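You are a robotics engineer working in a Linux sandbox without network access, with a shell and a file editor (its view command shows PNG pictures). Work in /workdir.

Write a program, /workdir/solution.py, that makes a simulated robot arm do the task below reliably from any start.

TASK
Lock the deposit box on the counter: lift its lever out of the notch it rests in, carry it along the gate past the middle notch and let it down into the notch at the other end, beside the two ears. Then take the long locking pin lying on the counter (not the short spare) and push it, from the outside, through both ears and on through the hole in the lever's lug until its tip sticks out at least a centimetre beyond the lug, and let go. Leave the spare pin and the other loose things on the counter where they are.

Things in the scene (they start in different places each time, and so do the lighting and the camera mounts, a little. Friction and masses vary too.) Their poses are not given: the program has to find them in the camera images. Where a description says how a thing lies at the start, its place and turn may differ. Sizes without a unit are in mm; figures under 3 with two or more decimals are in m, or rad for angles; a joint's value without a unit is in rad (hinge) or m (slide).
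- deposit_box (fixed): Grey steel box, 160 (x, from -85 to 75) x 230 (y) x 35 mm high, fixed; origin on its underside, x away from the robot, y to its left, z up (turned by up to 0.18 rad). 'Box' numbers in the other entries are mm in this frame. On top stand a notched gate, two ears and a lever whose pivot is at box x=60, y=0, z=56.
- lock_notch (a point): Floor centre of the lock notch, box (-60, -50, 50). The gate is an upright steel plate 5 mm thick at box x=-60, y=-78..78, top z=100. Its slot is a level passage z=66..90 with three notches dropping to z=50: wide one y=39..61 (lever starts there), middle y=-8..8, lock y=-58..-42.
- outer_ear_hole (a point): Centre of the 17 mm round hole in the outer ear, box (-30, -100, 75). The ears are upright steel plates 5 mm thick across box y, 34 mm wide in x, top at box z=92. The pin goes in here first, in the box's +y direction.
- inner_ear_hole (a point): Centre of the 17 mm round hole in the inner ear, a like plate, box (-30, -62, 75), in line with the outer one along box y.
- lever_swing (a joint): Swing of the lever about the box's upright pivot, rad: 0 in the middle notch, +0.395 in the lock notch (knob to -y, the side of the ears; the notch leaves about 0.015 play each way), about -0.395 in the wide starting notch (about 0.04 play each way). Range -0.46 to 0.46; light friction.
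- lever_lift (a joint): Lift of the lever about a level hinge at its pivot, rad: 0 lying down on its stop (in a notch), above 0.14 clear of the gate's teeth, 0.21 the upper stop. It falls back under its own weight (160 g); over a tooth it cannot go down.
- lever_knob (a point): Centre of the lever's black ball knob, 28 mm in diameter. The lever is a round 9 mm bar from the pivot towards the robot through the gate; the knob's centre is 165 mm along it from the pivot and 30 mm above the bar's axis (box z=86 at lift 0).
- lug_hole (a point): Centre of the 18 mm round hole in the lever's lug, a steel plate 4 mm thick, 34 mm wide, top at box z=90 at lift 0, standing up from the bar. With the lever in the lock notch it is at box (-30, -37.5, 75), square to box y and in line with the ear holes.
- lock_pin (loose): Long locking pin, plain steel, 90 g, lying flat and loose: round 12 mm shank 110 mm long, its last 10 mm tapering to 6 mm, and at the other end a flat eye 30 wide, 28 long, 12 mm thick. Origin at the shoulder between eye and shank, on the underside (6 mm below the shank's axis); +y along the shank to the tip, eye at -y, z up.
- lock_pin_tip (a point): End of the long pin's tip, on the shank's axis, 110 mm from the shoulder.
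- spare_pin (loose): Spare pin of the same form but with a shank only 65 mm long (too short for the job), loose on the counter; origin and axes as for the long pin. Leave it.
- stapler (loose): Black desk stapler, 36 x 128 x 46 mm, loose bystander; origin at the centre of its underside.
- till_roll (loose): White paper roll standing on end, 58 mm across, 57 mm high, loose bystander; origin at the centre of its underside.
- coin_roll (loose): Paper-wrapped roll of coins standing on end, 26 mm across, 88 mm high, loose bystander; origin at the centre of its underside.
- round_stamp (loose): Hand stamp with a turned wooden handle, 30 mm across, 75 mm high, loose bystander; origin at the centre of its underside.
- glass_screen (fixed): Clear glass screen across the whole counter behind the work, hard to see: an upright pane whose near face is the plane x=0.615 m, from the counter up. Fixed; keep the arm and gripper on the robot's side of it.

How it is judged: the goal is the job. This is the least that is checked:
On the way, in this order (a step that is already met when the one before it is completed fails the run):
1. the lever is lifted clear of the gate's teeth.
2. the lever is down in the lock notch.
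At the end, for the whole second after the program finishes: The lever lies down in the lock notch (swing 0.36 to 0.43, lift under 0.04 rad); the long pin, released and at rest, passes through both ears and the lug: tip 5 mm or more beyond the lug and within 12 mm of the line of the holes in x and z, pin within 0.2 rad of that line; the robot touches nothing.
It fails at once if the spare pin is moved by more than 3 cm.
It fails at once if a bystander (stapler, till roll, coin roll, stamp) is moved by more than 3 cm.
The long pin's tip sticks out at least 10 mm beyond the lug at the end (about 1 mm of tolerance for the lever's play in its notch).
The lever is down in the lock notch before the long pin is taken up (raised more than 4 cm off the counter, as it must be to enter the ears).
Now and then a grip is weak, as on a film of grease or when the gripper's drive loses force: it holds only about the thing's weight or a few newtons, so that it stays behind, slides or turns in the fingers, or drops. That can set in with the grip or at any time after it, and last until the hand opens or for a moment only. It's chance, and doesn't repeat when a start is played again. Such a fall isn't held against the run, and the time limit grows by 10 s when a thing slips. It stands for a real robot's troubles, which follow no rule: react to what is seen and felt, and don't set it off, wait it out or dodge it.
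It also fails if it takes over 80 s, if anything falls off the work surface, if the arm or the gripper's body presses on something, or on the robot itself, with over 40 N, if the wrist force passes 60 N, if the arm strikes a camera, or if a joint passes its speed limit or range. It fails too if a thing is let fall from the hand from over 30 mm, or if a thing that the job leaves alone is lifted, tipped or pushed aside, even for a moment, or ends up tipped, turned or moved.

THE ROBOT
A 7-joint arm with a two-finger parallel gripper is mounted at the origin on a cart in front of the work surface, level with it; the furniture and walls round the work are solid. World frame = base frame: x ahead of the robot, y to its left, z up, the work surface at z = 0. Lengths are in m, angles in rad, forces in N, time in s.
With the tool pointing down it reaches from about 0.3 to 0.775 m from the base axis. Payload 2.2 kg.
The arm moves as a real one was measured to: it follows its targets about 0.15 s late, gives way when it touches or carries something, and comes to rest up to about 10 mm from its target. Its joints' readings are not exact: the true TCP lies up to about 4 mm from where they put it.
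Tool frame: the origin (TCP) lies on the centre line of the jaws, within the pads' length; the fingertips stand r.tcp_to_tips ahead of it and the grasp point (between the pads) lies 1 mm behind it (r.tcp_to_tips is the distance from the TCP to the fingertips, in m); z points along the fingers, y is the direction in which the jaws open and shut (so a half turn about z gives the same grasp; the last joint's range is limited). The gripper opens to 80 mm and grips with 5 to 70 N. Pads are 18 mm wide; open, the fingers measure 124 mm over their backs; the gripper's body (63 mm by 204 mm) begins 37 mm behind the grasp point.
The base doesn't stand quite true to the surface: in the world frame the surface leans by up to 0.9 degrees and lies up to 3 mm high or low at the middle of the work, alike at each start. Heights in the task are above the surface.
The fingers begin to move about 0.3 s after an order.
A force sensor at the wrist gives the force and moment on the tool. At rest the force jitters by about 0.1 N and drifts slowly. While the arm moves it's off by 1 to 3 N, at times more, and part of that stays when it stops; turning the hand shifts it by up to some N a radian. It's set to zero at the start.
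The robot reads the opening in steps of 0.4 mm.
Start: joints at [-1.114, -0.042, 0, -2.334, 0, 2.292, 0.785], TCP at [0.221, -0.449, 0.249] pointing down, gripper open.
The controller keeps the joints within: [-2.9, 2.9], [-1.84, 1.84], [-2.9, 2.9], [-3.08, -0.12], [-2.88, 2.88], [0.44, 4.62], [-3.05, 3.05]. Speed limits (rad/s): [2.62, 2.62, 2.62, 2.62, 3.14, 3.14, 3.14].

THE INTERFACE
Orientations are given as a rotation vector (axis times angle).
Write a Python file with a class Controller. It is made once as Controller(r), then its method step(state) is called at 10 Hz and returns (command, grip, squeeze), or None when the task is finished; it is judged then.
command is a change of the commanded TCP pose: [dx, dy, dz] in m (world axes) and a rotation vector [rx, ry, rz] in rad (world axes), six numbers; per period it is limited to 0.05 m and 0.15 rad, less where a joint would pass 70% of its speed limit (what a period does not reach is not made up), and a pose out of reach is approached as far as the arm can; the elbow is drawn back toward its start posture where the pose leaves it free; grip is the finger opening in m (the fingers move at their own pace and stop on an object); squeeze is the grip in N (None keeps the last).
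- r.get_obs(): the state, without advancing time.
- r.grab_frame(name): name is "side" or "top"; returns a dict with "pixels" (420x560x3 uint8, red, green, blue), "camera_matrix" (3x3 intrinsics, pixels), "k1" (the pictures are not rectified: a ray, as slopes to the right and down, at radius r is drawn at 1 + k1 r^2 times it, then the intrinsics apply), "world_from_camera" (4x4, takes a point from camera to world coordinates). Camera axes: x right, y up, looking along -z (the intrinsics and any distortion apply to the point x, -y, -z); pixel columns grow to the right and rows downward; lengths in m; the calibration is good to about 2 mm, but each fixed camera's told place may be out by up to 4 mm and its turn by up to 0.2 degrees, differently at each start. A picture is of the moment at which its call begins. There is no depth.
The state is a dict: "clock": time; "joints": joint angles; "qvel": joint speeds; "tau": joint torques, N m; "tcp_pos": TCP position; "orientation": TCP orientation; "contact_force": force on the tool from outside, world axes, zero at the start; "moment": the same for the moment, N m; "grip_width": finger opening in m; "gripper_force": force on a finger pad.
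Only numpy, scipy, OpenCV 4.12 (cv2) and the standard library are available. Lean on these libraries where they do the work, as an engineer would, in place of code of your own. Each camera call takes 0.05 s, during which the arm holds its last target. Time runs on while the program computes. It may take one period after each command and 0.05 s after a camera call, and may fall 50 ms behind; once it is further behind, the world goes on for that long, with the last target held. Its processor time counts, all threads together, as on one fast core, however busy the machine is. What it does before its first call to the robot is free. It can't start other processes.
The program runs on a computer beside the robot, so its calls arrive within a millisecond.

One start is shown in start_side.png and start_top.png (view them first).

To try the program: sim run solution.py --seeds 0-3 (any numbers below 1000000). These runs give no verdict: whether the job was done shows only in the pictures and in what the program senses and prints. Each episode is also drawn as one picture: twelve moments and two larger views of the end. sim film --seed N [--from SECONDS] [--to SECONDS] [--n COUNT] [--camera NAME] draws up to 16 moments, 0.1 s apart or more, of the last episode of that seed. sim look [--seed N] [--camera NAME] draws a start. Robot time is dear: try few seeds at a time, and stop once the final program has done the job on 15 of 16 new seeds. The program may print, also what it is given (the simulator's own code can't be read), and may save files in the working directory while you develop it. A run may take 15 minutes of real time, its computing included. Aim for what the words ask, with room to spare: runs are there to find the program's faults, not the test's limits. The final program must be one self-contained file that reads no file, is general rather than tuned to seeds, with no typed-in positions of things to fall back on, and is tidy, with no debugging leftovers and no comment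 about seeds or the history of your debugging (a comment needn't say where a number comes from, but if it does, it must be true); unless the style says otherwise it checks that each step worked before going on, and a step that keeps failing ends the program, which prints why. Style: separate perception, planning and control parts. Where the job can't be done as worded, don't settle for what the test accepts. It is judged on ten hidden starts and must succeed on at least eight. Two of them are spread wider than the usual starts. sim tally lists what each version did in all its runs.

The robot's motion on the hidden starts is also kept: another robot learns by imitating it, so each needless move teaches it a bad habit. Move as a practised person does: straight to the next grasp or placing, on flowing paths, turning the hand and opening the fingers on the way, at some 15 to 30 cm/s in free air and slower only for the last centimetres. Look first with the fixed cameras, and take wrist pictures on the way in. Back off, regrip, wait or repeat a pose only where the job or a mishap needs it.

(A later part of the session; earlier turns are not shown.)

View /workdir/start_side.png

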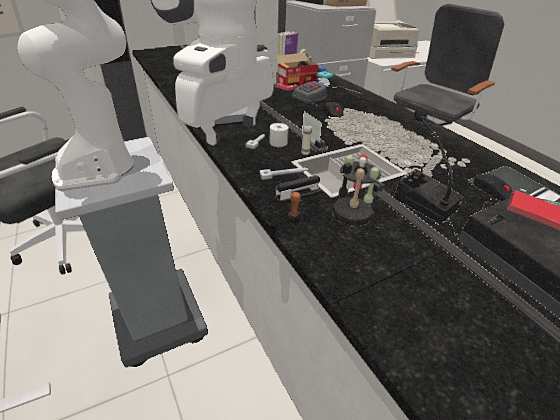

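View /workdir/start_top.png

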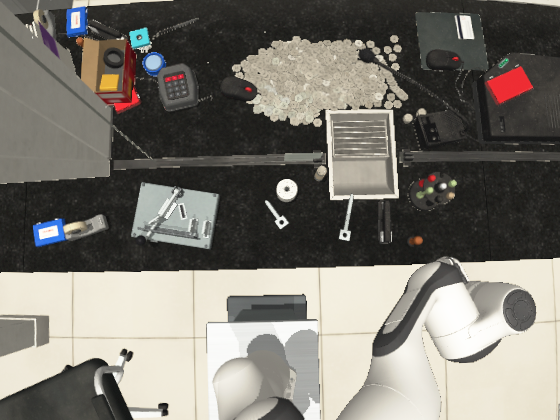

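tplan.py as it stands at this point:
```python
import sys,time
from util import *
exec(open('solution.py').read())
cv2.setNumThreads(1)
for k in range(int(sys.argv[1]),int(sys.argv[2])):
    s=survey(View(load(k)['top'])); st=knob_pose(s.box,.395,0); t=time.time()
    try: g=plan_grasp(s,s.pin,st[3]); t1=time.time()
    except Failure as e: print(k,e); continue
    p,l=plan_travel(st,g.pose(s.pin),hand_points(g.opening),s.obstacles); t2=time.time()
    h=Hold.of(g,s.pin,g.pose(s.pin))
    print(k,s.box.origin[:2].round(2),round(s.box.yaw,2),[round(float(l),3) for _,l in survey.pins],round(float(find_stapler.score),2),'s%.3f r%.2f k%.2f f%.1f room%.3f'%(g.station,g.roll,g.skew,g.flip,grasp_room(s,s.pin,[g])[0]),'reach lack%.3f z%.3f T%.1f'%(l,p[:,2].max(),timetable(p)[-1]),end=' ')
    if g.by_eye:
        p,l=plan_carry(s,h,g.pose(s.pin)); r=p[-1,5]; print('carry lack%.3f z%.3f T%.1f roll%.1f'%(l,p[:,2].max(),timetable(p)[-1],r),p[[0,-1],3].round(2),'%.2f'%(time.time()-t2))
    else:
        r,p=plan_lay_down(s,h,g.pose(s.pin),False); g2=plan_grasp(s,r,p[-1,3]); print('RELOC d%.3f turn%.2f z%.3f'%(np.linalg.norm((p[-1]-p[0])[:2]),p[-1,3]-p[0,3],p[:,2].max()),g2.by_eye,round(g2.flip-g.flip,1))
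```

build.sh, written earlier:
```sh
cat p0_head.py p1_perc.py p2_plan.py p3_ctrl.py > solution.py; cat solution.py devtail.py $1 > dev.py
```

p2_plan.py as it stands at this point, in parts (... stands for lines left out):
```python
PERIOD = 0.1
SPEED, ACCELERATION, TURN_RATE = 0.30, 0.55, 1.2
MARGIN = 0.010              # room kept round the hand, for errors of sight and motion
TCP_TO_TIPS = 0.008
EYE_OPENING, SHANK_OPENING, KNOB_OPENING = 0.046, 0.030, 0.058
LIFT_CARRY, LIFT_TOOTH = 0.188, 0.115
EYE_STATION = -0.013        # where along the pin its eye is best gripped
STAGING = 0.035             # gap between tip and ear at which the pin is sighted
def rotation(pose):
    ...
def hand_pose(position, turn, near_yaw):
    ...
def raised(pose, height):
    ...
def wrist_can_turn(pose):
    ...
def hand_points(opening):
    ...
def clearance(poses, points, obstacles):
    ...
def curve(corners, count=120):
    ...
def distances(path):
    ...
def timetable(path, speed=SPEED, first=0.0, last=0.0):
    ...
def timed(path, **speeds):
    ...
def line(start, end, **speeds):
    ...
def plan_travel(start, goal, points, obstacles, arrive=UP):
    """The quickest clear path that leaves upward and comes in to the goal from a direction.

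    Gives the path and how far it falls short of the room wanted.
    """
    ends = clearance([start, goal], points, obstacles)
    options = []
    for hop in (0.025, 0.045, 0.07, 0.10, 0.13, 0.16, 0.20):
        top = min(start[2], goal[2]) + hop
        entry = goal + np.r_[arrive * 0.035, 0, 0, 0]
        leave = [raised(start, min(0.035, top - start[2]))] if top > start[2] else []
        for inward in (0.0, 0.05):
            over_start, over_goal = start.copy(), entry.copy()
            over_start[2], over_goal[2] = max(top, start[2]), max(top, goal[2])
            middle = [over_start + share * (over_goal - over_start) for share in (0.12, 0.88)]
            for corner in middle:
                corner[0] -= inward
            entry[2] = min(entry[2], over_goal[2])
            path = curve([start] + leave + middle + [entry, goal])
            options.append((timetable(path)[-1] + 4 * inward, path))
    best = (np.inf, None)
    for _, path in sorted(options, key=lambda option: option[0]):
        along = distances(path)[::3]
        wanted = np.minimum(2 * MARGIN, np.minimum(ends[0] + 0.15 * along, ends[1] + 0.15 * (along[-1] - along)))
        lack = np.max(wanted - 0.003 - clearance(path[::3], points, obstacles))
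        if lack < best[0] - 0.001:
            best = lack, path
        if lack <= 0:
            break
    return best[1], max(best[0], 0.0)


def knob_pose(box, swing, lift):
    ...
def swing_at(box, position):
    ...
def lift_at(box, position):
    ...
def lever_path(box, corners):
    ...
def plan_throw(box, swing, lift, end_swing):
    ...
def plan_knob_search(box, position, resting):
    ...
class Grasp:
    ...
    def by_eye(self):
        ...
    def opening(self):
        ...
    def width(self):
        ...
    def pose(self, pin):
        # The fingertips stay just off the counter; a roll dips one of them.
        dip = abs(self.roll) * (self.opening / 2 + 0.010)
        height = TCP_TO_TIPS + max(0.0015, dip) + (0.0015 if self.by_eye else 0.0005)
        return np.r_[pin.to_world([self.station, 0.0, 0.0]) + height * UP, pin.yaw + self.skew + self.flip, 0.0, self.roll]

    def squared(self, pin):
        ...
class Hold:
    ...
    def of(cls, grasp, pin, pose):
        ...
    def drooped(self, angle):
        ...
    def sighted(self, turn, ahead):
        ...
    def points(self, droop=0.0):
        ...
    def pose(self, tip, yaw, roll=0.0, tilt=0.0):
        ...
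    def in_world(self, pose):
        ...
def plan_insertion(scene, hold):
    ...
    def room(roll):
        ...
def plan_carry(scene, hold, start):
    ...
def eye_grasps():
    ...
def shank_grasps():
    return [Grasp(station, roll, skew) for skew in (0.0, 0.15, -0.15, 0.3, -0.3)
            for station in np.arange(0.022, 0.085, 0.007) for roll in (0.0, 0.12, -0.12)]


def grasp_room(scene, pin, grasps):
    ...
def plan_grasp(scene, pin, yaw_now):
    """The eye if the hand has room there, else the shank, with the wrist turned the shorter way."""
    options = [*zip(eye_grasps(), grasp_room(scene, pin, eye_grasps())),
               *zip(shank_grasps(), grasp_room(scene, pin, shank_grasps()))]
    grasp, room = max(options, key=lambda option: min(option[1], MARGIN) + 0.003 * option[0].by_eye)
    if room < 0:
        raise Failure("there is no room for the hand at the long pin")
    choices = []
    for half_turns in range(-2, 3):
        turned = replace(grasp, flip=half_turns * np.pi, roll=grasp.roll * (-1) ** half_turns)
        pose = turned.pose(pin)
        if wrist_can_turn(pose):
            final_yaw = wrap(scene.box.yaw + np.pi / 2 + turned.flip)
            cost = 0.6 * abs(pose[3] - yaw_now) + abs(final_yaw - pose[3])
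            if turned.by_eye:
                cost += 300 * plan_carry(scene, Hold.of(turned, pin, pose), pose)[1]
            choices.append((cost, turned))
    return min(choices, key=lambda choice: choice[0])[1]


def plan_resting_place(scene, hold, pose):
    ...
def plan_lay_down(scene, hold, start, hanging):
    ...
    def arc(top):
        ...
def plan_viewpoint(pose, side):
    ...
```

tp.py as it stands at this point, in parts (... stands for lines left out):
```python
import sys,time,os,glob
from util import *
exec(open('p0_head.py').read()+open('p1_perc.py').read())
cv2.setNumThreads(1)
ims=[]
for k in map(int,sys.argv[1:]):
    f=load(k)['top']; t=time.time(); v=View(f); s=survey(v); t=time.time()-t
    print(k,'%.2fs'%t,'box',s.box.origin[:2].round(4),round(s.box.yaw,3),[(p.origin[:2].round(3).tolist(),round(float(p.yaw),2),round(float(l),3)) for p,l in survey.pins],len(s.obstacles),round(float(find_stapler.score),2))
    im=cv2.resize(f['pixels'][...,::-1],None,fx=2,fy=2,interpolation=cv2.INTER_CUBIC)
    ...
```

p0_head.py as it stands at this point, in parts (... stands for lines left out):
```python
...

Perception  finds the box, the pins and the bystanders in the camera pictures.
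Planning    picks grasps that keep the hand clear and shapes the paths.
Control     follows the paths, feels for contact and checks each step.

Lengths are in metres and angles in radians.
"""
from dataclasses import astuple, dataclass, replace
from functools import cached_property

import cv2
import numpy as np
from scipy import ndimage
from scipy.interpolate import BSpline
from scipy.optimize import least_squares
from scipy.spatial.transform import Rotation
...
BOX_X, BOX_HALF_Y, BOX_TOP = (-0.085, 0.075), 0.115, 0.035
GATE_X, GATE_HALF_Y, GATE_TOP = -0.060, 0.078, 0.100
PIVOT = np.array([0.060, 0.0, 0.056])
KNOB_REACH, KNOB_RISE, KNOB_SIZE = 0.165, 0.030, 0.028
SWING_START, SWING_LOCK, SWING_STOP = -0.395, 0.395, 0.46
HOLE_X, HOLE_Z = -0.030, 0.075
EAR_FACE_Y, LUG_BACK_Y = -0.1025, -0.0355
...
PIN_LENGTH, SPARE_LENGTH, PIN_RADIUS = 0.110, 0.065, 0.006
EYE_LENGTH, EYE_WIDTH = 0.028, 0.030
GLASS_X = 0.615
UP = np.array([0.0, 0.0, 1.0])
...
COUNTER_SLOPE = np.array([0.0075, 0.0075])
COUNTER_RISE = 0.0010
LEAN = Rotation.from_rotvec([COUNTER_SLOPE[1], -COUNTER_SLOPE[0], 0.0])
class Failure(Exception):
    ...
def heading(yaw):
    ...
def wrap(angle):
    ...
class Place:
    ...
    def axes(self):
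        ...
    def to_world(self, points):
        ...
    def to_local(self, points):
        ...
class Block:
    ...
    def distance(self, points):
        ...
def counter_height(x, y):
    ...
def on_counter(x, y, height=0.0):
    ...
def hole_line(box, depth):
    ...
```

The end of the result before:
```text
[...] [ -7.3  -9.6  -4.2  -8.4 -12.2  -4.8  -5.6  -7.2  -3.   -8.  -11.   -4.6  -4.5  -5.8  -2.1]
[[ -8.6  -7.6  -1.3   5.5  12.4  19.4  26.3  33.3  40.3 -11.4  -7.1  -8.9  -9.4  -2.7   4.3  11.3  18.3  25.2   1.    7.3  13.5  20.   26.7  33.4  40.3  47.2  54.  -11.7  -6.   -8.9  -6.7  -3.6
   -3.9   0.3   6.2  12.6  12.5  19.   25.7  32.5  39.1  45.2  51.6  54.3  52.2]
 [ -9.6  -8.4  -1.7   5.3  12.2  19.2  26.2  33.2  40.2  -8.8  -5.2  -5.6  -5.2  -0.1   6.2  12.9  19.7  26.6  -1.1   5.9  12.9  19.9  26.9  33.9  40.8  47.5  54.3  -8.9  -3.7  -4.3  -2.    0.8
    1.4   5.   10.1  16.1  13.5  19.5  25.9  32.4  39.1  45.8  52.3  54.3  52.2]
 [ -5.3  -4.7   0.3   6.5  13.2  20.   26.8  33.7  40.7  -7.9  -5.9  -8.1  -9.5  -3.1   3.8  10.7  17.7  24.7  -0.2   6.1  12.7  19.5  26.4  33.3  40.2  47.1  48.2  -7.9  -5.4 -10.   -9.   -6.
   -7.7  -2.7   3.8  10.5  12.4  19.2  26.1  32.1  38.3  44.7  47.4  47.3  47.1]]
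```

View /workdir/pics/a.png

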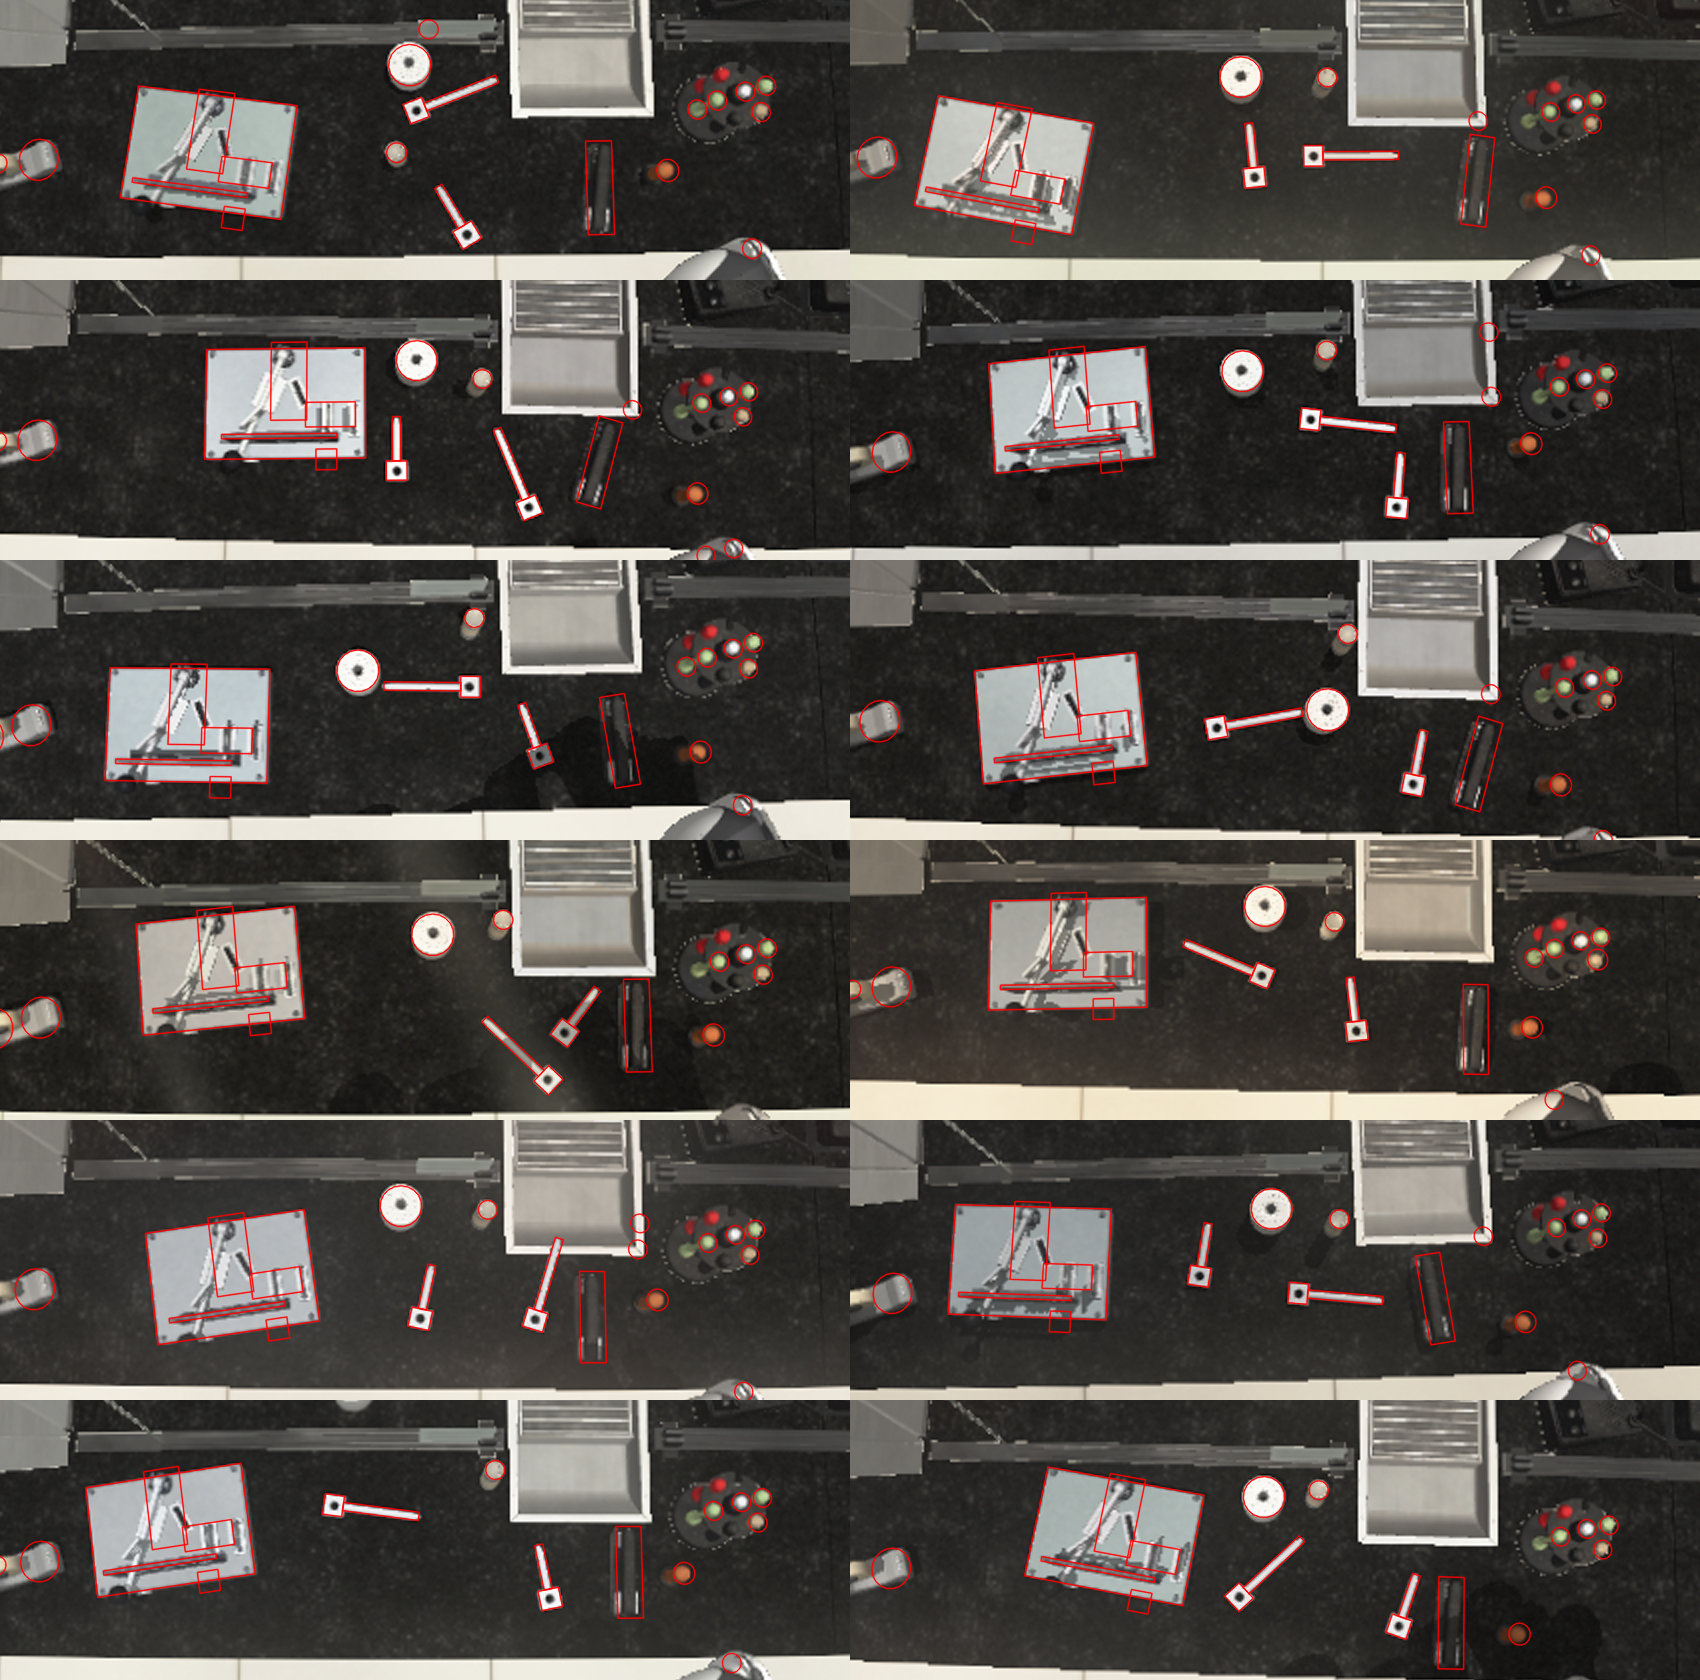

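```bash
cd /workdir; python3 - <<'E'
def sub(s,a,b):
    assert a in s,a
    return s.replace(a,b)
s=open('p2_plan.py').read()
a=s.index("    options = []\n    for hop"); b=s.index("    best = (np.inf, None)")
s=s[:a]+'''    lowest = start[2] + (0.025 if start[2] < 0.13 else 0.0)
    tops = {max(min(start[2], goal[2]) + hop, lowest) for hop in (0.025, 0.045, 0.07, 0.10, 0.13, 0.16, 0.20)}
    options = []
    for top, straight, inward in itertools.product(tops, (0.035, 0.08), (0.0, 0.05)):
        top = max(top, goal[2])
        leave = raised(start, min(straight, top - start[2]))
        entry = goal + np.r_[arrive * (min(straight, top - goal[2]) if arrive[2] > 0.5 else 0.035), 0, 0, 0]
        middle = [leave + share * (entry - leave) for share in (0.12, 0.88)]
        for corner in middle:
            corner[0], corner[2] = corner[0] - inward, top
        path = curve([start, leave, *middle, entry, goal])
        options.append((timetable(path)[-1] + 4 * inward, path))
'''+s[b:]
s=s.replace("distances(path)[::3]","distances(path)[::2]").replace("clearance(path[::3], points","clearance(path[::2], points")
s=sub(s,"for skew in (0.0, 0.15, -0.15, 0.3, -0.3)\n            for station in np.arange(0.022, 0.085, 0.007) for roll in (0.0, 0.12, -0.12)]","for skew in (0.0, 0.15, -0.15, 0.3, -0.3, 0.45, -0.45)\n            for station in np.arange(0.022, 0.085, 0.007) for roll in (0.0, 0.12, -0.12, 0.2, -0.2)]")
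s=sub(s,"    grasp, room = max(options, key=lambda option: min(option[1], MARGIN) + 0.003 * option[0].by_eye)\n","""    grasp, room = max(options, key=lambda option: min(option[1], MARGIN) + 0.003 * option[0].by_eye
                      - 0.1 * option[0].roll ** 2 - 0.005 * option[0].skew ** 2)
""")
s=sub(s,"height = TCP_TO_TIPS + max(0.0015, dip) + (0.0015 if self.by_eye else 0.0005)","height = TCP_TO_TIPS + (max(0.003, 0.0015 + dip) if self.by_eye else np.clip(dip, 0.002, 0.004))")
open('p2_plan.py','w').write(s)
s=open('p0_head.py').read().replace("from dataclasses","import itertools\nfrom dataclasses");open('p0_head.py','w').write(s)
E
sh build.sh; OMP_NUM_THREADS=1 python3 tplan.py 0 64 | cut -d']' -f3- | cut -c1-150 | cat -n
```

```text
     1	 0.77 s0.071 r-0.00 k0.00 f-3.1 room0.004 reach lack0.001 z0.144 T2.6 RELOC d0.142 turn-1.00 z0.173 True 0.0
     2	 0.78 s0.071 r-0.00 k0.00 f3.1 room0.013 reach lack0.000 z0.143 T2.5 RELOC d0.042 turn-0.25 z0.038 True 0.0
     3	 0.79 s-0.013 r-0.07 k0.00 f0.0 room0.019 reach lack0.000 z0.144 T3.0 carry lack0.000 z0.144 T2.7 roll-0.1 [-0.16  1.42] 0.04
     4	 0.81 s-0.013 r0.00 k0.00 f0.0 room0.028 reach lack0.000 z0.145 T2.2 carry lack0.000 z0.084 T2.5 roll-0.1 [-0.11  1.6 ] 0.02
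     5	 0.77 s-0.013 r-0.07 k0.00 f0.0 room0.017 reach lack0.000 z0.144 T2.9 carry lack0.000 z0.085 T2.1 roll-0.1 [0.72 1.49] 0.02
     6	 0.76 s0.050 r-0.00 k0.00 f3.1 room0.013 reach lack0.001 z0.145 T2.3 RELOC d0.034 turn-0.50 z0.040 True 0.0
     7	 0.75 s-0.013 r-0.07 k0.00 f0.0 room0.018 reach lack0.000 z0.144 T2.9 carry lack0.000 z0.084 T2.4 roll-0.1 [0.13 1.53] 0.02
     8	 0.74 s-0.013 r0.00 k0.00 f0.0 room0.022 reach lack0.000 z0.143 T2.9 carry lack0.000 z0.143 T2.5 roll-0.1 [0.21 1.47] 0.03
     9	 0.77 s0.071 r-0.00 k-0.30 f3.1 room0.012 reach lack0.000 z0.144 T2.7 RELOC d0.101 turn0.00 z0.039 True 0.0
    10	 0.76 s-0.013 r-0.07 k0.00 f0.0 room0.018 reach lack0.000 z0.144 T3.0 carry lack0.000 z0.114 T2.9 roll-0.2 [-0.34  1.67] 0.03
    11	 0.75 s-0.013 r0.00 k0.00 f0.0 room0.027 reach lack0.001 z0.146 T2.4 carry lack0.000 z0.084 T3.0 roll-0.1 [-0.91  1.44] 0.02
    12	 0.76 s-0.009 r-0.00 k0.00 f3.1 room0.012 reach lack0.000 z0.145 T2.4 carry lack0.000 z0.083 T3.1 roll0.1 [ 0.75 -1.74] 0.02
    13	 0.79 s0.078 r0.00 k0.00 f0.0 room0.010 reach lack0.001 z0.143 T2.8 RELOC d0.076 turn0.00 z0.038 True 0.0
    14	 0.75 s-0.013 r0.00 k0.00 f0.0 room0.064 reach lack0.000 z0.143 T2.9 carry lack0.000 z0.084 T2.1 roll-0.1 [0.77 1.48] 0.04
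    15	 0.65 s-0.013 r-0.07 k0.00 f0.0 room0.021 reach lack0.000 z0.144 T3.1 carry lack0.000 z0.144 T2.9 roll-0.1 [-0.03  1.7 ] 0.04
    16	 0.71 s-0.013 r0.00 k0.00 f0.0 room0.058 reach lack0.000 z0.143 T3.1 carry lack0.000 z0.084 T1.9 roll-0.1 [1.42 1.41] 0.02
    17	 0.77 s-0.013 r-0.07 k0.00 f0.0 room0.016 reach lack0.000 z0.144 T3.0 carry lack0.000 z0.085 T2.3 roll-0.1 [0.35 1.5 ] 0.02
    18	 0.81 s-0.013 r-0.07 k0.00 f0.0 room0.019 reach lack0.000 z0.144 T2.7 carry lack0.000 z0.085 T2.5 roll-0.2 [0.14 1.7 ] 0.02
    19	 0.76 s-0.013 r-0.07 k0.00 f0.0 room0.017 reach lack0.000 z0.144 T2.4 carry lack0.000 z0.084 T2.3 roll-0.4 [0.4 1.6] 0.05
    20	 0.73 s0.050 r0.00 k0.00 f0.0 room0.012 reach lack0.004 z0.143 T3.5 RELOC d0.030 turn0.00 z0.038 True 0.0
    21	 0.79 s0.036 r0.20 k0.45 f0.0 room0.001 reach lack0.000 z0.146 T2.9 RELOC d0.054 turn1.00 z0.041 True 0.0
    22	 0.77 s-0.013 r0.00 k0.00 f0.0 room0.033 reach lack0.000 z0.145 T2.5 carry lack0.000 z0.084 T2.3 roll-0.1 [0.19 1.57] 0.02
    23	 0.8 s-0.013 r0.00 k0.00 f0.0 room0.014 reach lack0.001 z0.143 T2.7 carry lack0.000 z0.113 T2.7 roll-0.1 [-0.13  1.56] 0.02
    24	 0.81 s0.050 r-0.00 k0.00 f3.1 room0.016 reach lack0.002 z0.143 T2.9 RELOC d0.064 turn-0.25 z0.038 True 0.0
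    25	 0.78 s-0.013 r0.00 k0.00 f0.0 room0.053 reach lack0.000 z0.144 T2.8 carry lack0.000 z0.084 T2.1 roll-0.1 [0.51 1.51] 0.02
    26	 0.78 s-0.013 r0.00 k0.00 f0.0 room0.036 reach lack0.001 z0.143 T3.0 carry lack0.000 z0.084 T1.9 roll-0.1 [1.52 1.57] 0.02
    27	 0.76 s0.071 r-0.00 k0.30 f3.1 room0.010 reach lack0.001 z0.144 T2.3 RELOC d0.087 turn0.00 z0.039 True 0.0
    28	 0.79 s-0.013 r-0.07 k0.00 f0.0 room0.016 reach lack0.000 z0.144 T3.1 carry lack0.000 z0.114 T2.8 roll-0.1 [-0.18  1.62] 0.03
    29	 0.79 s0.022 r-0.00 k0.00 f3.1 room0.019 reach lack0.000 z0.144 T2.9 RELOC d0.047 turn0.00 z0.039 True 0.0
    30	 0.77 s-0.013 r-0.07 k0.00 f0.0 room0.022 reach lack0.000 z0.144 T3.1 carry lack0.000 z0.144 T3.0 roll-0.1 [-0.33  1.6 ] 0.04
    31	 0.78 s-0.017 r0.00 k0.00 f0.0 room0.006 reach lack0.000 z0.142 T2.8 carry lack0.000 z0.084 T2.6 roll-0.2 [0.15 1.64] 0.02
    32	 0.77 s0.050 r0.00 k0.00 f0.0 room0.015 reach lack0.000 z0.144 T2.4 RELOC d0.062 turn0.00 z0.039 True 0.0
    33	 0.73 s-0.009 r0.00 k0.00 f0.0 room0.010 reach lack0.001 z0.145 T2.4 carry lack0.001 z0.115 T2.6 roll-0.2 [0.07 1.73] 0.09
    34	 0.78 s-0.013 r0.00 k0.00 f0.0 room0.026 reach lack0.000 z0.143 T3.0 carry lack0.000 z0.143 T2.9 roll-0.1 [-0.24  1.52] 0.03
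    35	 0.8 s-0.013 r-0.07 k0.00 f0.0 room0.018 reach lack0.000 z0.144 T3.1 carry lack0.000 z0.144 T2.7 roll-0.1 [0.04 1.44] 0.04
    36	 0.79 s-0.013 r0.00 k0.00 f0.0 room0.072 reach lack0.000 z0.144 T2.6 carry lack0.000 z0.084 T2.3 roll-0.1 [0.03 1.47] 0.02
    37	 0.77 s-0.013 r-0.07 k0.00 f0.0 room0.019 reach lack0.000 z0.144 T3.1 carry lack0.000 z0.085 T2.4 roll-0.1 [0.33 1.63] 0.02
    38	 0.77 s0.057 r-0.00 k0.00 f3.1 room0.016 reach lack0.002 z0.143 T2.9 RELOC d0.045 turn0.00 z0.038 True 0.0
    39	 0.74 s-0.013 r-0.07 k0.00 f0.0 room0.017 reach lack0.000 z0.144 T2.8 carry lack0.000 z0.144 T2.4 roll-0.2 [0.29 1.46] 0.03
    40	 0.8 s-0.013 r0.00 k0.00 f0.0 room0.031 reach lack0.000 z0.146 T2.9 carry lack0.001 z0.084 T3.6 roll-0.1 [-1.7   1.46] 0.09
    41	 0.77 s-0.013 r-0.07 k0.00 f0.0 room0.022 reach lack0.000 z0.144 T2.7 carry lack0.000 z0.085 T2.8 roll-0.2 [-0.05  1.66] 0.04
    42	 0.74 s-0.013 r0.00 k0.00 f0.0 room0.012 reach lack0.000 z0.143 T2.8 carry lack0.000 z0.084 T2.5 roll-0.1 [-0.12  1.46] 0.02
    43	 0.78 s-0.013 r-0.07 k0.00 f0.0 room0.023 reach lack0.000 z0.144 T2.5 carry lack0.000 z0.084 T2.6 roll-0.3 [0.02 1.74] 0.02
    44	 0.75 s0.071 r-0.12 k-0.45 f3.1 room0.010 reach lack0.001 z0.146 T2.6 RELOC d0.067 turn0.00 z0.041 True 0.0
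    45	 0.6 s0.036 r0.00 k0.00 f0.0 room0.011 reach lack0.001 z0.144 T2.7 RELOC d0.045 turn0.00 z0.039 True 0.0
    46	 0.75 s-0.013 r0.00 k0.00 f0.0 room0.066 reach lack0.000 z0.145 T2.9 carry lack0.000 z0.084 T3.5 roll-0.2 [-1.36  1.71] 0.09
    47	 0.77 s-0.013 r-0.00 k0.00 f3.1 room0.032 reach lack0.000 z0.144 T3.0 carry lack0.000 z0.084 T3.2 roll0.1 [ 0.95 -1.61] 0.02
    48	 0.79 s-0.013 r-0.07 k0.00 f0.0 room0.018 reach lack0.000 z0.144 T3.1 carry lack0.000 z0.085 T2.8 roll-0.1 [-0.26  1.61] 0.02
    49	 0.73 s0.022 r-0.00 k0.00 f3.1 room0.036 reach lack0.000 z0.143 T2.7 RELOC d0.021 turn0.00 z0.038 True 0.0
    50	 0.79 s-0.013 r-0.07 k0.00 f0.0 room0.017 reach lack0.000 z0.144 T2.8 carry lack0.000 z0.144 T2.6 roll-0.2 [0.04 1.6 ] 0.03
    51	 0.72 s-0.013 r0.00 k0.00 f0.0 room0.015 reach lack0.000 z0.143 T2.7 carry lack0.000 z0.084 T2.3 roll-0.2 [0.8  1.67] 0.04
    52	 0.79 s0.071 r0.00 k0.15 f0.0 room0.011 reach lack0.001 z0.145 T2.6 RELOC d0.077 turn0.00 z0.040 True 0.0
    53	 0.79 s-0.013 r0.00 k0.00 f0.0 room0.052 reach lack0.000 z0.143 T2.9 carry lack0.000 z0.143 T2.9 roll-0.2 [-0.31  1.61] 0.03
    54	 0.73 s-0.013 r-0.07 k0.00 f0.0 room0.017 reach lack0.000 z0.144 T2.9 carry lack0.000 z0.114 T2.7 roll-0.1 [-0.23  1.52] 0.03
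    55	 0.7 s-0.013 r-0.07 k0.00 f0.0 room0.012 reach lack0.000 z0.144 T2.9 carry lack0.000 z0.144 T3.0 roll-0.3 [-0.3   1.73] 0.04
    56	 0.68 s0.022 r0.00 k0.00 f0.0 room0.026 reach lack0.000 z0.144 T2.3 RELOC d0.034 turn0.00 z0.039 True 0.0
    57	 0.83 s-0.013 r-0.07 k0.00 f0.0 room0.012 reach lack0.000 z0.144 T2.9 carry lack0.000 z0.084 T2.6 roll-0.1 [-0.23  1.47] 0.02
    58	 0.77 s-0.013 r-0.07 k0.00 f0.0 room0.018 reach lack0.000 z0.144 T2.9 carry lack0.000 z0.144 T2.6 roll-0.1 [0.03 1.45] 0.03
    59	 0.76 s-0.013 r0.00 k0.00 f0.0 room0.022 reach lack0.000 z0.143 T2.9 carry lack0.000 z0.084 T2.1 roll-0.2 [1.27 1.73] 0.02
    60	 0.78 s-0.013 r-0.00 k0.00 f3.1 room0.034 reach lack0.000 z0.146 T2.5 carry lack0.000 z0.084 T3.7 roll0.1 [ 1.8  -1.52] 0.02
    61	 0.73 s-0.013 r-0.07 k0.00 f0.0 room0.021 reach lack0.000 z0.144 T3.0 carry lack0.000 z0.085 T2.5 roll-0.1 [0.   1.42] 0.02
    62	 0.78 s-0.013 r-0.07 k0.00 f0.0 room0.016 reach lack0.000 z0.144 T2.7 carry lack0.000 z0.114 T2.6 roll-0.2 [-0.17  1.46] 0.03
    63	 0.68 s-0.017 r-0.12 k0.00 f3.1 room0.010 reach lack0.000 z0.147 T3.0 carry lack0.001 z0.087 T3.7 roll0.1 [ 1.46 -1.63] 0.08
    64	 0.78 s0.078 r-0.00 k-0.15 f3.1 room0.013 reach lack0.000 z0.144 T2.8 RELOC d0.081 turn0.00 z0.039 True 0.0
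```

```bash
cd /workdir; wc -l p*.py; cat p0_head.py p1_perc.py
```

```bash
cd /workdir; cat p2_plan.py
```

```bash
cd /workdir; cat p3_ctrl.py; cat devtail.py; cat probe.py; sim tally
```

```text
  103 p0_head.py
  425 p1_perc.py
  363 p2_plan.py
  460 p3_ctrl.py
   15 probe.py
 1366 total
"""Lock the deposit box: throw its lever into the lock notch, then pin it.

Perception  finds the box, the pins and the bystanders in the camera pictures.
Planning    picks grasps that keep the hand clear and shapes the paths.
Control     follows the paths, feels for contact and checks each step.

Lengths are in metres and angles in radians.
"""
import itertools
from dataclasses import astuple, dataclass, replace
from functools import cached_property

import cv2
import numpy as np
from scipy import ndimage
from scipy.interpolate import BSpline
from scipy.optimize import least_squares
from scipy.spatial.transform import Rotation

# Box frame.
BOX_X, BOX_HALF_Y, BOX_TOP = (-0.085, 0.075), 0.115, 0.035
GATE_X, GATE_HALF_Y, GATE_TOP = -0.060, 0.078, 0.100
PIVOT = np.array([0.060, 0.0, 0.056])
KNOB_REACH, KNOB_RISE, KNOB_SIZE = 0.165, 0.030, 0.028
SWING_START, SWING_LOCK, SWING_STOP = -0.395, 0.395, 0.46
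HOLE_X, HOLE_Z = -0.030, 0.075
EAR_FACE_Y, LUG_BACK_Y = -0.1025, -0.0355

# Pin frame: origin at the shoulder, first axis along the shank.
PIN_LENGTH, SPARE_LENGTH, PIN_RADIUS = 0.110, 0.065, 0.006
EYE_LENGTH, EYE_WIDTH = 0.028, 0.030

GLASS_X = 0.615
UP = np.array([0.0, 0.0, 1.0])

# How the base stands to the counter, calibrated by touching it with the fingertips.
COUNTER_SLOPE = np.array([0.0075, 0.0075])
COUNTER_RISE = 0.0010
LEAN = Rotation.from_rotvec([COUNTER_SLOPE[1], -COUNTER_SLOPE[0], 0.0])


class Failure(Exception):
    """A step that cannot be done; the message says why."""


def heading(yaw):
    return np.array([np.cos(yaw), np.sin(yaw), 0.0])


def wrap(angle):
    return (angle + np.pi) % (2 * np.pi) - np.pi


@dataclass
class Place:
    """A frame: its origin in the world, its turn on the counter and the rise of its first axis."""
    origin: np.ndarray
    yaw: float
    tilt: float = 0.0

    @cached_property
    def axes(self):
        return (LEAN * Rotation.from_euler("ZY", [self.yaw, -self.tilt])).as_matrix().T

    def to_world(self, points):
        return np.asarray(points) @ self.axes + self.origin

    def to_local(self, points):
        return (np.asarray(points) - self.origin) @ self.axes.T


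@dataclass
class Block:
    """An upright obstacle: a rectangle grown by a radius, with a height."""
    place: Place
    half: tuple
    radius: float
    height: float

    def distance(self, points):
        """Distance of each point from the block, negative inside.

        Room above it counts double, as heights are known better than places.
        """
        local = self.place.to_local(points)
        side = np.abs(local[..., :2]) - self.half
        side = np.linalg.norm(np.maximum(side, 0), axis=-1) + np.minimum(side.max(-1), 0) - self.radius
        above = 2 * (local[..., 2] - self.height)
        return np.hypot(np.maximum(side, 0), np.maximum(above, 0)) + np.minimum(np.maximum(side, above), 0)


def counter_height(x, y):
    return COUNTER_RISE + COUNTER_SLOPE[0] * x + COUNTER_SLOPE[1] * y


def on_counter(x, y, height=0.0):
    return np.stack(np.broadcast_arrays(x, y, counter_height(x, y) + height), axis=-1)


def hole_line(box, depth):
    """The point on the line of the holes at a depth past the outer ear's face."""
    return box.to_world([HOLE_X, EAR_FACE_Y + depth, HOLE_Z])


# --------------------------------------------------------------------------
# Perception
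# --------------------------------------------------------------------------

MAP_STEP = 0.002
MAP_X = np.arange(0.27, 0.66, MAP_STEP)
MAP_Y = np.arange(-0.60, 0.56, MAP_STEP)


class View:
    """One camera picture with its calibration and, if known, the error of that."""

    def __init__(self, frame, error=None):
        self.error = error
        self.rgb = frame["pixels"].astype(np.float32)
        self.grey = cv2.cvtColor(self.rgb, cv2.COLOR_RGB2GRAY)
        self.matrix, self.k1 = np.asarray(frame["camera_matrix"]), frame["k1"]
        self.pose = np.asarray(frame["world_from_camera"])

    def project(self, points):
        if self.error:
            points = points + self.error.at(points)
        local = (points - self.pose[:3, 3]) @ self.pose[:3, :3]
        slope = local[..., :2] / local[..., 2:] * (-1, 1)
        slope = slope * (1 + self.k1 * (slope ** 2).sum(-1, keepdims=True))
        return slope * np.diag(self.matrix)[:2] + self.matrix[:2, 2]

    def sample(self, points):
        """Brightness at which the world points are drawn."""
        pixel = np.moveaxis(self.project(points), -1, 0)
        return ndimage.map_coordinates(self.grey, pixel[::-1], order=1, mode="nearest")

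    def plan(self, height, colour=False):
        """The picture redrawn on the map grid, true for things at this height."""
        pixel = self.project(on_counter(MAP_X[:, None], MAP_Y[None], height)).astype(np.float32)
        return cv2.remap(self.rgb if colour else self.grey, pixel, None, cv2.INTER_LINEAR,
                         borderMode=cv2.BORDER_REPLICATE)

    @cached_property
    def counter_level(self):
        """Brightness of the bare counter."""
        return float(np.percentile(self.sample(on_counter(MAP_X[25:160:5, None], MAP_Y[None, 50:450:10])), 30))


class CameraError:
    """How far the top camera sees things from where the arm would find them.

    Estimated from sightings of the dark cap on the wrist, as a small shift and turn of the camera.
    """
    CAP_BEHIND_TCP, CAP_RADIUS = 0.281, 0.0335
    SPREAD = np.array([0.0023] * 3 + [0.002] * 3)
    NOISE = 0.0005

    def __init__(self, camera, sightings=()):
        self.camera, self.sightings, self.fault = camera, sightings, np.zeros(6)
        if sightings:
            points, shifts = map(np.array, zip(*sightings))
            design = np.stack([self.at(points, fault)[:, :2].ravel() for fault in np.diag(self.SPREAD)], axis=1)
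            normal = design.T @ design + self.NOISE ** 2 * np.eye(6)
            self.fault = self.SPREAD * np.linalg.solve(normal, design.T @ shifts[:, :2].ravel())

    def at(self, points, fault=None):
        """The level shift with which points are seen."""
        fault, ray = self.fault if fault is None else fault, points - self.camera
        moved = fault[:3] + np.cross(fault[3:], ray)
        return moved - ray * moved[..., 2:] / ray[..., 2:]

    def refined(self, view, tcp, turn):
        """The estimate with this picture of the wrist taken in, if the cap shows in it."""
        cap = tcp + turn.apply([0.0, 0.0, -self.CAP_BEHIND_TCP])
        spokes = turn.apply([heading(angle) for angle in np.arange(48) * np.pi / 24])
        design, shift = np.column_stack([-spokes[:, :2], np.ones(len(spokes))]), np.zeros(3)
        for reach in (0.012, 0.006, 0.004):
            offset, contrast = edge_offsets(view, cap + shift + self.CAP_RADIUS * spokes, -spokes, reach)
            weight = np.clip((contrast - 15) / 35, 0, 1)
            step = least_squares(lambda v: weight * (design @ v - offset), np.zeros(3), loss="soft_l1", f_scale=0.0005).x
            shift[:2] += step[:2]
        if view.error:
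            shift += view.error.at(cap)
        if np.mean((weight > 0.5) & (np.abs(design @ step - offset) < 0.003)) < 0.6 or np.abs(shift).max() > 0.012:
            return self
        return CameraError(self.camera, (*self.sightings, (cap, shift)))


def map_point(row, col):
    return on_counter(MAP_X[0] + row * MAP_STEP, MAP_Y[0] + col * MAP_STEP)


def stencil(draw, reach, yaw=0.0):
    """A template on the map grid from draw(along, across), turned by yaw."""
    size = 2 * int(reach / MAP_STEP) + 1
    fine = (np.arange(3 * size) - (3 * size - 1) / 2) * MAP_STEP / 3
    x, y = np.meshgrid(fine, fine, indexing="ij")
    image = draw(x * np.cos(yaw) + y * np.sin(yaw), y * np.cos(yaw) - x * np.sin(yaw))
    return cv2.resize(image.astype(np.float32), (size, size), interpolation=cv2.INTER_AREA)


def correlate(image, template):
    """Normalised correlation with the template centred on each map cell; flat areas score nil."""
    image, template = image.astype(np.float32), template - template.mean()
    border = {"borderType": cv2.BORDER_REPLICATE}
    variance = cv2.blur(image ** 2, template.shape, **border) - cv2.blur(image, template.shape, **border) ** 2
    match = cv2.filter2D(image, -1, template / (template.std() * template.size), **border)
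    return match / np.sqrt(np.maximum(variance, 0) + (0.04 * np.ptp(image)) ** 2 + 1e-6)


def peaks(score, count, floor):
    """Cells of the highest local maxima of a map."""
    cells = np.argwhere((score == ndimage.maximum_filter(score, 9)) & (score > floor))
    return sorted(map(tuple, cells), key=lambda cell: -score[cell])[:count]


def outline(*edges, spacing=0.002):
    """Points and outward normals along edges given as (start, end, normal)."""
    points, normals = [], []
    for start, end, normal in edges:
        count = int(np.linalg.norm(np.subtract(end, start)) / spacing) + 1
        points.append(np.linspace(start, end, count))
        normals.append(np.tile(normal, (count, 1)))
    return np.vstack(points), np.vstack(normals).astype(float)


def edge_offsets(view, points, normals, reach):
    """Where, along each normal, the picture falls from bright to dark, and by how much."""
    steps = np.arange(-reach, reach + 1e-6, 0.0005)
    profile = view.sample(points[:, None] + steps[:, None] * normals[:, None])
    fall = np.maximum(-ndimage.gaussian_filter1d(profile, 2, axis=1, order=1, mode="nearest"), 0)
    near = np.abs(steps - steps[fall.argmax(1)][:, None]) < 0.0031
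    fall = fall * near
    return (fall ** 2) @ steps / ((fall ** 2).sum(1) + 1e-9), fall.sum(1)


def fit_outline(view, place, model, reach=0.006):
    """Refine the place of a bright thing; also gives the share of its outline that was seen."""
    points, normals = model
    for _ in range(3):
        offset, contrast = edge_offsets(view, place.to_world(points), normals @ place.axes, reach)
        weight = np.clip((contrast - 15) / 35, 0, 1)
        turn = points[:, 0] * normals[:, 1] - points[:, 1] * normals[:, 0]
        # The last unknown is how far blur makes the thing look swollen.
        design = np.column_stack([normals[:, :2], turn, np.ones(len(turn))])
        step = least_squares(lambda v: np.r_[weight * (design @ v - offset), 0.05 * v], np.zeros(4),
                             loss="soft_l1", f_scale=0.0007).x
        place = Place(place.to_world([step[0], step[1], 0.0]), place.yaw + step[2])
    seen = (weight > 0.5) & (np.abs(design @ step - offset) < 0.002)
    return place, seen.mean()


def find_box(view):
    """The box's frame, from the rim of its lid."""
    plan, (near, far), side = view.plan(BOX_TOP), BOX_X, BOX_HALF_Y
    bright = np.clip((plan - view.counter_level - 30) / 40, 0, 1)
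    best = (0.0, None)
    for yaw in np.arange(-0.36, 0.37, 0.06):
        lid = stencil(lambda x, y: (x > near) & (x < far) & (np.abs(y) < side), 0.15, yaw)
        score = correlate(bright, lid) * (MAP_X[:, None] < GLASS_X - 0.05)
        if score.max() > best[0]:
            best = score.max(), Place(map_point(*np.unravel_index(score.argmax(), score.shape)), yaw)
    if best[0] < 0.5:
        raise Failure("the deposit box is not to be seen")
    inset = 0.008
    rim = outline(*[((x, inset - side, BOX_TOP), (x, side - inset, BOX_TOP), (np.sign(x), 0, 0)) for x in BOX_X],
                  *[((near + inset, y, BOX_TOP), (far - inset, y, BOX_TOP), (0, np.sign(y), 0)) for y in (-side, side)])
    box, seen = fit_outline(view, best[1], rim, reach=0.008)
    if seen < 0.4:
        raise Failure("the rim of the deposit box is not to be seen")
    return box


def pin_outline(length):
    radius, half, top = PIN_RADIUS, EYE_WIDTH / 2, 1.5 * PIN_RADIUS
    edges = [((-EYE_LENGTH, -0.011, top), (-EYE_LENGTH, 0.011, top), (-1, 0, 0))]
    for sign in (-1, 1):
        edges += [((0.006, sign * radius, radius), (length - 0.012, sign * radius, radius), (0, sign, 0)),
                  ((0.004 - EYE_LENGTH, sign * half, top), (-0.004, sign * half, top), (0, sign, 0)),
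                  ((0.0, sign * 0.010, top), (0.0, sign * 0.013, top), (1, 0, 0))]
    return outline(*edges, spacing=0.0015)


def shank_contrast(view, place, stations):
    """How much brighter than both its flanks a shank would be at each station."""
    points = np.array([[(s, side, PIN_RADIUS) for side in (0.0, -0.011, 0.011)] for s in stations])
    level = view.sample(place.to_world(points))
    return level[:, 0] - level[:, 1:].max(1)


def eye_contrast(view, pin):
    """How much brighter than its hole the eye is, all the way round."""
    centre = np.array([-EYE_LENGTH / 2, 0.0, 2 * PIN_RADIUS])
    ring = [centre + 0.0115 * heading(yaw) for yaw in np.arange(8) * np.pi / 4]
    level = view.sample(pin.to_world([centre] + ring))
    return level[1:].min() - level[0]


def find_pins(view, base=0.0):
    """Every pin lying at height base, as (frame, length of shank seen), longest first."""
    def eye(x, y):
        radius = np.hypot(x, y)
        return (radius > 0.0065) & (radius < 0.0165)

    plan, found = view.plan(base + 2 * PIN_RADIUS), []
    for cell in peaks(correlate(np.log(plan + 20), stencil(eye, 0.024)), 8, 0.5):
        centre = map_point(*cell) + base * UP
        guesses = [Place(centre + heading(yaw) * EYE_LENGTH / 2, yaw) for yaw in np.arange(-np.pi, np.pi, 0.05)]
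        strength = [np.minimum(shank_contrast(view, g, np.arange(0.008, 0.056, 0.004)), 200).mean() for g in guesses]
        if max(strength) < 30:
            continue
        pin, seen = fit_outline(view, guesses[np.argmax(strength)], pin_outline(SPARE_LENGTH), reach=0.005)
        if seen < 0.6 or eye_contrast(view, pin) < 25:
            continue
        stations = np.arange(0.069, PIN_LENGTH - 0.002, 0.002)
        beyond = np.mean(shank_contrast(view, pin, stations) > 20)
        length = SPARE_LENGTH + beyond * (PIN_LENGTH - SPARE_LENGTH)
        if beyond > 0.5:
            pin, _ = fit_outline(view, pin, pin_outline(PIN_LENGTH), reach=0.005)
        found.append((pin, length))
    return sorted(found, key=lambda item: -item[1])


def broader_than(mask, size):
    """The parts of a map mask into which a square of this size fits."""
    square = np.ones((int(size / MAP_STEP) | 1,) * 2, np.uint8)
    return cv2.morphologyEx(mask.astype(np.uint8), cv2.MORPH_OPEN, square) > 0


def find_discs(image, diameter, taken):
    """Places of the bright discs in a plan, away from the blocks already known."""
    score = correlate(image, stencil(lambda x, y: np.hypot(x, y) < diameter / 2, diameter / 2 + 0.008))
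    filled = cv2.blur(image, (int(0.6 * diameter / MAP_STEP),) * 2)
    rim = np.array([heading(yaw) for yaw in np.arange(16) * np.pi / 8])[:, :2].T * (diameter / 2 + 0.005) / MAP_STEP
    places = []
    for cell in peaks(score * filled, 20, 0.45):
        point = map_point(*cell)
        around = ndimage.map_coordinates(image, np.array(cell)[:, None] + rim, order=1, mode="nearest")
        if (np.mean(around < 0.4) > 0.55 and point[0] < GLASS_X - diameter / 2
                and all(block.distance(point) > 0.010 for block in taken)):
            places.append(Place(point, 0.0))
    return places


def find_stapler(view, level, taken):
    """Place of the stapler: a dull bar with a bright plate on each side of its hinge."""
    def draw(x, y):
        plates = (np.abs(x + 0.043) < 0.015) & (np.abs(np.abs(y) - 0.013) < 0.004)
        return 0.35 * ((np.abs(x) < 0.063) & (np.abs(y) < 0.018)) + 0.65 * plates

    plan = view.plan(0.025)
    # Broad bright things and the known ones are painted out as bare counter.
    hide = ndimage.maximum_filter(broader_than(plan > level + 70, 0.016), 7)
    grid = on_counter(MAP_X[:, None], MAP_Y[None])
    for block in taken:
        hide |= block.distance(grid) < 0.008
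    image = np.where(hide, 0, np.clip(plan - level, -5, 90)).astype(np.float32)
    best = (0.45, None)
    for yaw in np.arange(-np.pi, np.pi, np.pi / 24):
        score = correlate(image, stencil(draw, 0.068, yaw))[MAP_X < GLASS_X - 0.02]
        if score.max() > best[0]:
            best = score.max(), Place(map_point(*np.unravel_index(score.argmax(), score.shape)), yaw)
    find_stapler.score = best[0]
    return best[1]


BOX_PARTS = 5


def box_blocks(box):
    def part(x, y, half, height):
        return Block(Place(box.to_world([x, y, 0.0]), box.yaw), half, 0.0, height)
    return [part(np.mean(BOX_X), 0.0, (np.ptp(BOX_X) / 2, BOX_HALF_Y), BOX_TOP),
            part(GATE_X, 0.0, (0.003, GATE_HALF_Y), GATE_TOP),
            part(HOLE_X, -0.069, (0.017, 0.034), 0.092),
            part(-0.092, -0.064, (0.014, 0.014), 0.100),
            part(0.020, -0.010, (0.055, 0.025), 0.075)]


def pin_blocks(pin, length):
    def part(centre, half):
        return Block(Place(pin.to_world([centre, 0.0, 0.0]), pin.yaw), half, 0.0, 2 * PIN_RADIUS)
    return [part(-EYE_LENGTH / 2, (EYE_LENGTH / 2, EYE_WIDTH / 2)), part(length / 2, (length / 2, PIN_RADIUS))]


def find_bystanders(view, known):
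    """Blocks for the till roll, the stamp, the coin roll, things like them, and the stapler."""
    level, blocks = view.counter_level, []

    def light(height, size):
        image = np.clip((view.plan(height) - level - 30) / 80, 0, 1)
        return image * ~broader_than(image > 0.1, size + 0.016)

    colour = view.plan(0.065, colour=True)
    wooden = np.clip((colour[..., 0] - colour[..., 2] - 40) / 50, 0, 1) * (colour[..., 1] > colour[..., 2] + 12)
    for image, top_size, size, height in ((light(0.057, 0.058), 0.058, 0.058, 0.057),
                                          (wooden, 0.024, 0.030, 0.075),
                                          (light(0.088, 0.026), 0.026, 0.026, 0.088)):
        blocks += [Block(place, (0.0, 0.0), size / 2, height) for place in find_discs(image, top_size, known + blocks)]
    place = find_stapler(view, level, known + blocks)
    if place:
        blocks.append(Block(place, (0.064, 0.018), 0.0, 0.046))
    return blocks


@dataclass
class Scene:
    box: Place
    pin: Place
    spare: Place
    obstacles: list
    room: np.ndarray  # map of the distance to the nearest thing that is not bare counter

    def recalibrated(self, old, new):
        """The same scene under a better estimate of the camera's error."""
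        def moved(place):
            return place and replace(place, origin=place.origin + old.at(place.origin) - new.at(place.origin))
        return Scene(moved(self.box), moved(self.pin), moved(self.spare),
                     [replace(block, place=moved(block.place)) for block in self.obstacles], self.room)


def survey(view):
    """Everything the job needs from the first picture from above."""
    box = find_box(view)
    obstacles = box_blocks(box)
    pins = [item for item in find_pins(view) if obstacles[0].distance(item[0].origin) > 0]
    if not pins or (len(pins) == 1 and pins[0][1] < SPARE_LENGTH + 0.015):
        raise Failure("the long pin is not to be seen")
    pin, spare = pins[0][0], pins[1][0] if len(pins) > 1 else None
    if spare:
        obstacles += pin_blocks(spare, SPARE_LENGTH)
    obstacles += find_bystanders(view, obstacles + pin_blocks(pin, PIN_LENGTH))
    survey.pins = pins
    # Bare counter is dark; so is the ground under the long pin once it is taken.
    bare = view.plan(0.0) < view.counter_level + 45
    for block in pin_blocks(pin, PIN_LENGTH):
        bare |= block.distance(on_counter(MAP_X[:, None], MAP_Y[None])) < 0.006
    bare = ndimage.binary_closing(bare, iterations=2)
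    return Scene(box, pin, spare, obstacles, ndimage.distance_transform_edt(bare) * MAP_STEP)


def sight_shank(view, tip, axis, reach):
    """How a held pin is seen to differ from what is believed, its grip being reach behind its tip.

    Gives its turn to the left about the grip and how much further it sticks out, or None if it is hidden.
    """
    left = np.cross(UP, axis)
    back, turns = np.arange(0.010, 0.075, 0.002), np.arange(-0.14, 0.141, 0.005)
    lines = (tip - back[:, None] * axis) + turns[:, None, None] * (reach - back[:, None]) * left
    flank, middle = (view.sample(np.array([lines - side * left, lines + side * left])) for side in (0.010, 0.002))
    contrast = middle.min(0) - flank.max(0)
    best = np.clip(contrast, 0, None).sum(1).argmax()
    normals = np.tile(left, (len(back), 1))
    edges = [edge_offsets(view, lines[best] + sign * PIN_RADIUS * left, sign * normals, 0.005)[0] for sign in (1, -1)]
    shown = (contrast[best] > 40) & (np.abs(edges[0] + edges[1] + 0.0015) < 0.0016)
    if shown.sum() < 7:
        return None
    turn = turns[best] + np.median(((edges[0] - edges[1]) / 2 / (reach - back))[shown])
    # The tip is where the shank ends against bare counter.
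    ahead = np.arange(-back[shown].min(), 0.020, 0.0005)
    level = view.sample(tip + ahead[:, None] * axis + turn * (reach + ahead[:, None]) * left)
    dark = level < (level[0] + view.counter_level) / 2
    sight_shank.info = shown.sum(), np.median((edges[0] + edges[1])[shown])
    return turn, ahead[dark.argmax()] if level.min() < view.counter_level + 15 else 0.0


def shank_missing(view, tip, axis):
    """Whether only bare counter shows where the front of a held pin should be."""
    sight = tip - view.pose[:3, 3]
    across = np.cross(sight, axis)
    across /= np.linalg.norm(across)
    points = tip - np.linspace(0.012, 0.024, 5)[:, None, None] * axis + np.linspace(-0.009, 0.009, 7)[:, None] * across
    level = view.sample(points)
    return np.mean((level.max(1) < view.counter_level + 30) & (np.ptp(level, axis=1) < 25)) > 0.7


def find_loose_pin(view, scene):
    """The long pin, wherever it has come to lie on the counter or the lid; else None."""
    for base in (0.0, BOX_TOP):
        for pin, _ in find_pins(view, base):
            eye_on_box, neck_on_box = scene.obstacles[0].distance(pin.to_world([[-0.014, 0, -base], [0.03, 0, -base]])) < 0
            is_spare = scene.spare and np.linalg.norm((pin.origin - scene.spare.origin)[:2]) < 0.025
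            if eye_on_box == neck_on_box == (base > 0) and not is_spare:
                return pin if base else propped(pin, scene.obstacles[0])
    return None


def propped(pin, lid):
    """The pin tilted as it must be if its shank lies over the lid's edge."""
    stations = np.arange(0.03, PIN_LENGTH - 0.003, 0.002)
    over = lid.distance(pin.origin + stations[:, None] * pin.axes[0]) < 0
    if not over.any():
        return pin
    tilt = np.arctan(BOX_TOP / (EYE_LENGTH + stations[over.argmax()]))
    return Place(pin.origin + EYE_LENGTH * np.sin(tilt) * UP, pin.yaw, tilt)


@dataclass
class Seat:
    """How a pin hangs in the ears: its tip's depth past the outer face, its tilt and its yaw."""
    depth: float
    tilt: float
    yaw: float

    @property
    def axis(self):
        return LEAN.apply(np.cos(self.tilt) * heading(self.yaw) + np.sin(self.tilt) * UP)

    def tip(self, box):
        return hole_line(box, 0.0) + self.depth * self.axis


def find_seated_pin(view, box):
    """The seat that best explains a bright eye outside the outer ear; else None."""
    ring = [(-0.014 + 0.011 * np.cos(a), 0.011 * np.sin(a)) for a in np.arange(8) * np.pi / 4]
    beside = [(-0.033, -0.009), (-0.033, 0.0), (-0.033, 0.009), (-0.024, -0.020), (-0.024, 0.020)]
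    along, aside = np.array(ring + beside).T[..., None]
    best = (30.0, None)
    for depth in np.arange(0.006, PIN_LENGTH + 0.004, 0.002):
        # The play in the holes lets the eye hang lower the fewer plates the pin has passed.
        tilt = 0.5 if depth < 0.040 else 0.13 if depth < 0.066 else 0.06 if depth < 0.085 else 0.0
        for turn in np.arange(-8, 9) * (0.04 if depth < 0.040 else 0.01):
            seat = Seat(depth, tilt, box.yaw + np.pi / 2 + turn)
            left = heading(seat.yaw + np.pi / 2)
            level = view.sample(seat.tip(box) + (along - PIN_LENGTH) * seat.axis + aside * left + 0.004 * UP)
            best = max(best, (level[:8].min() - level[8:].max(), seat), key=lambda item: item[0])
    return best[1]
```

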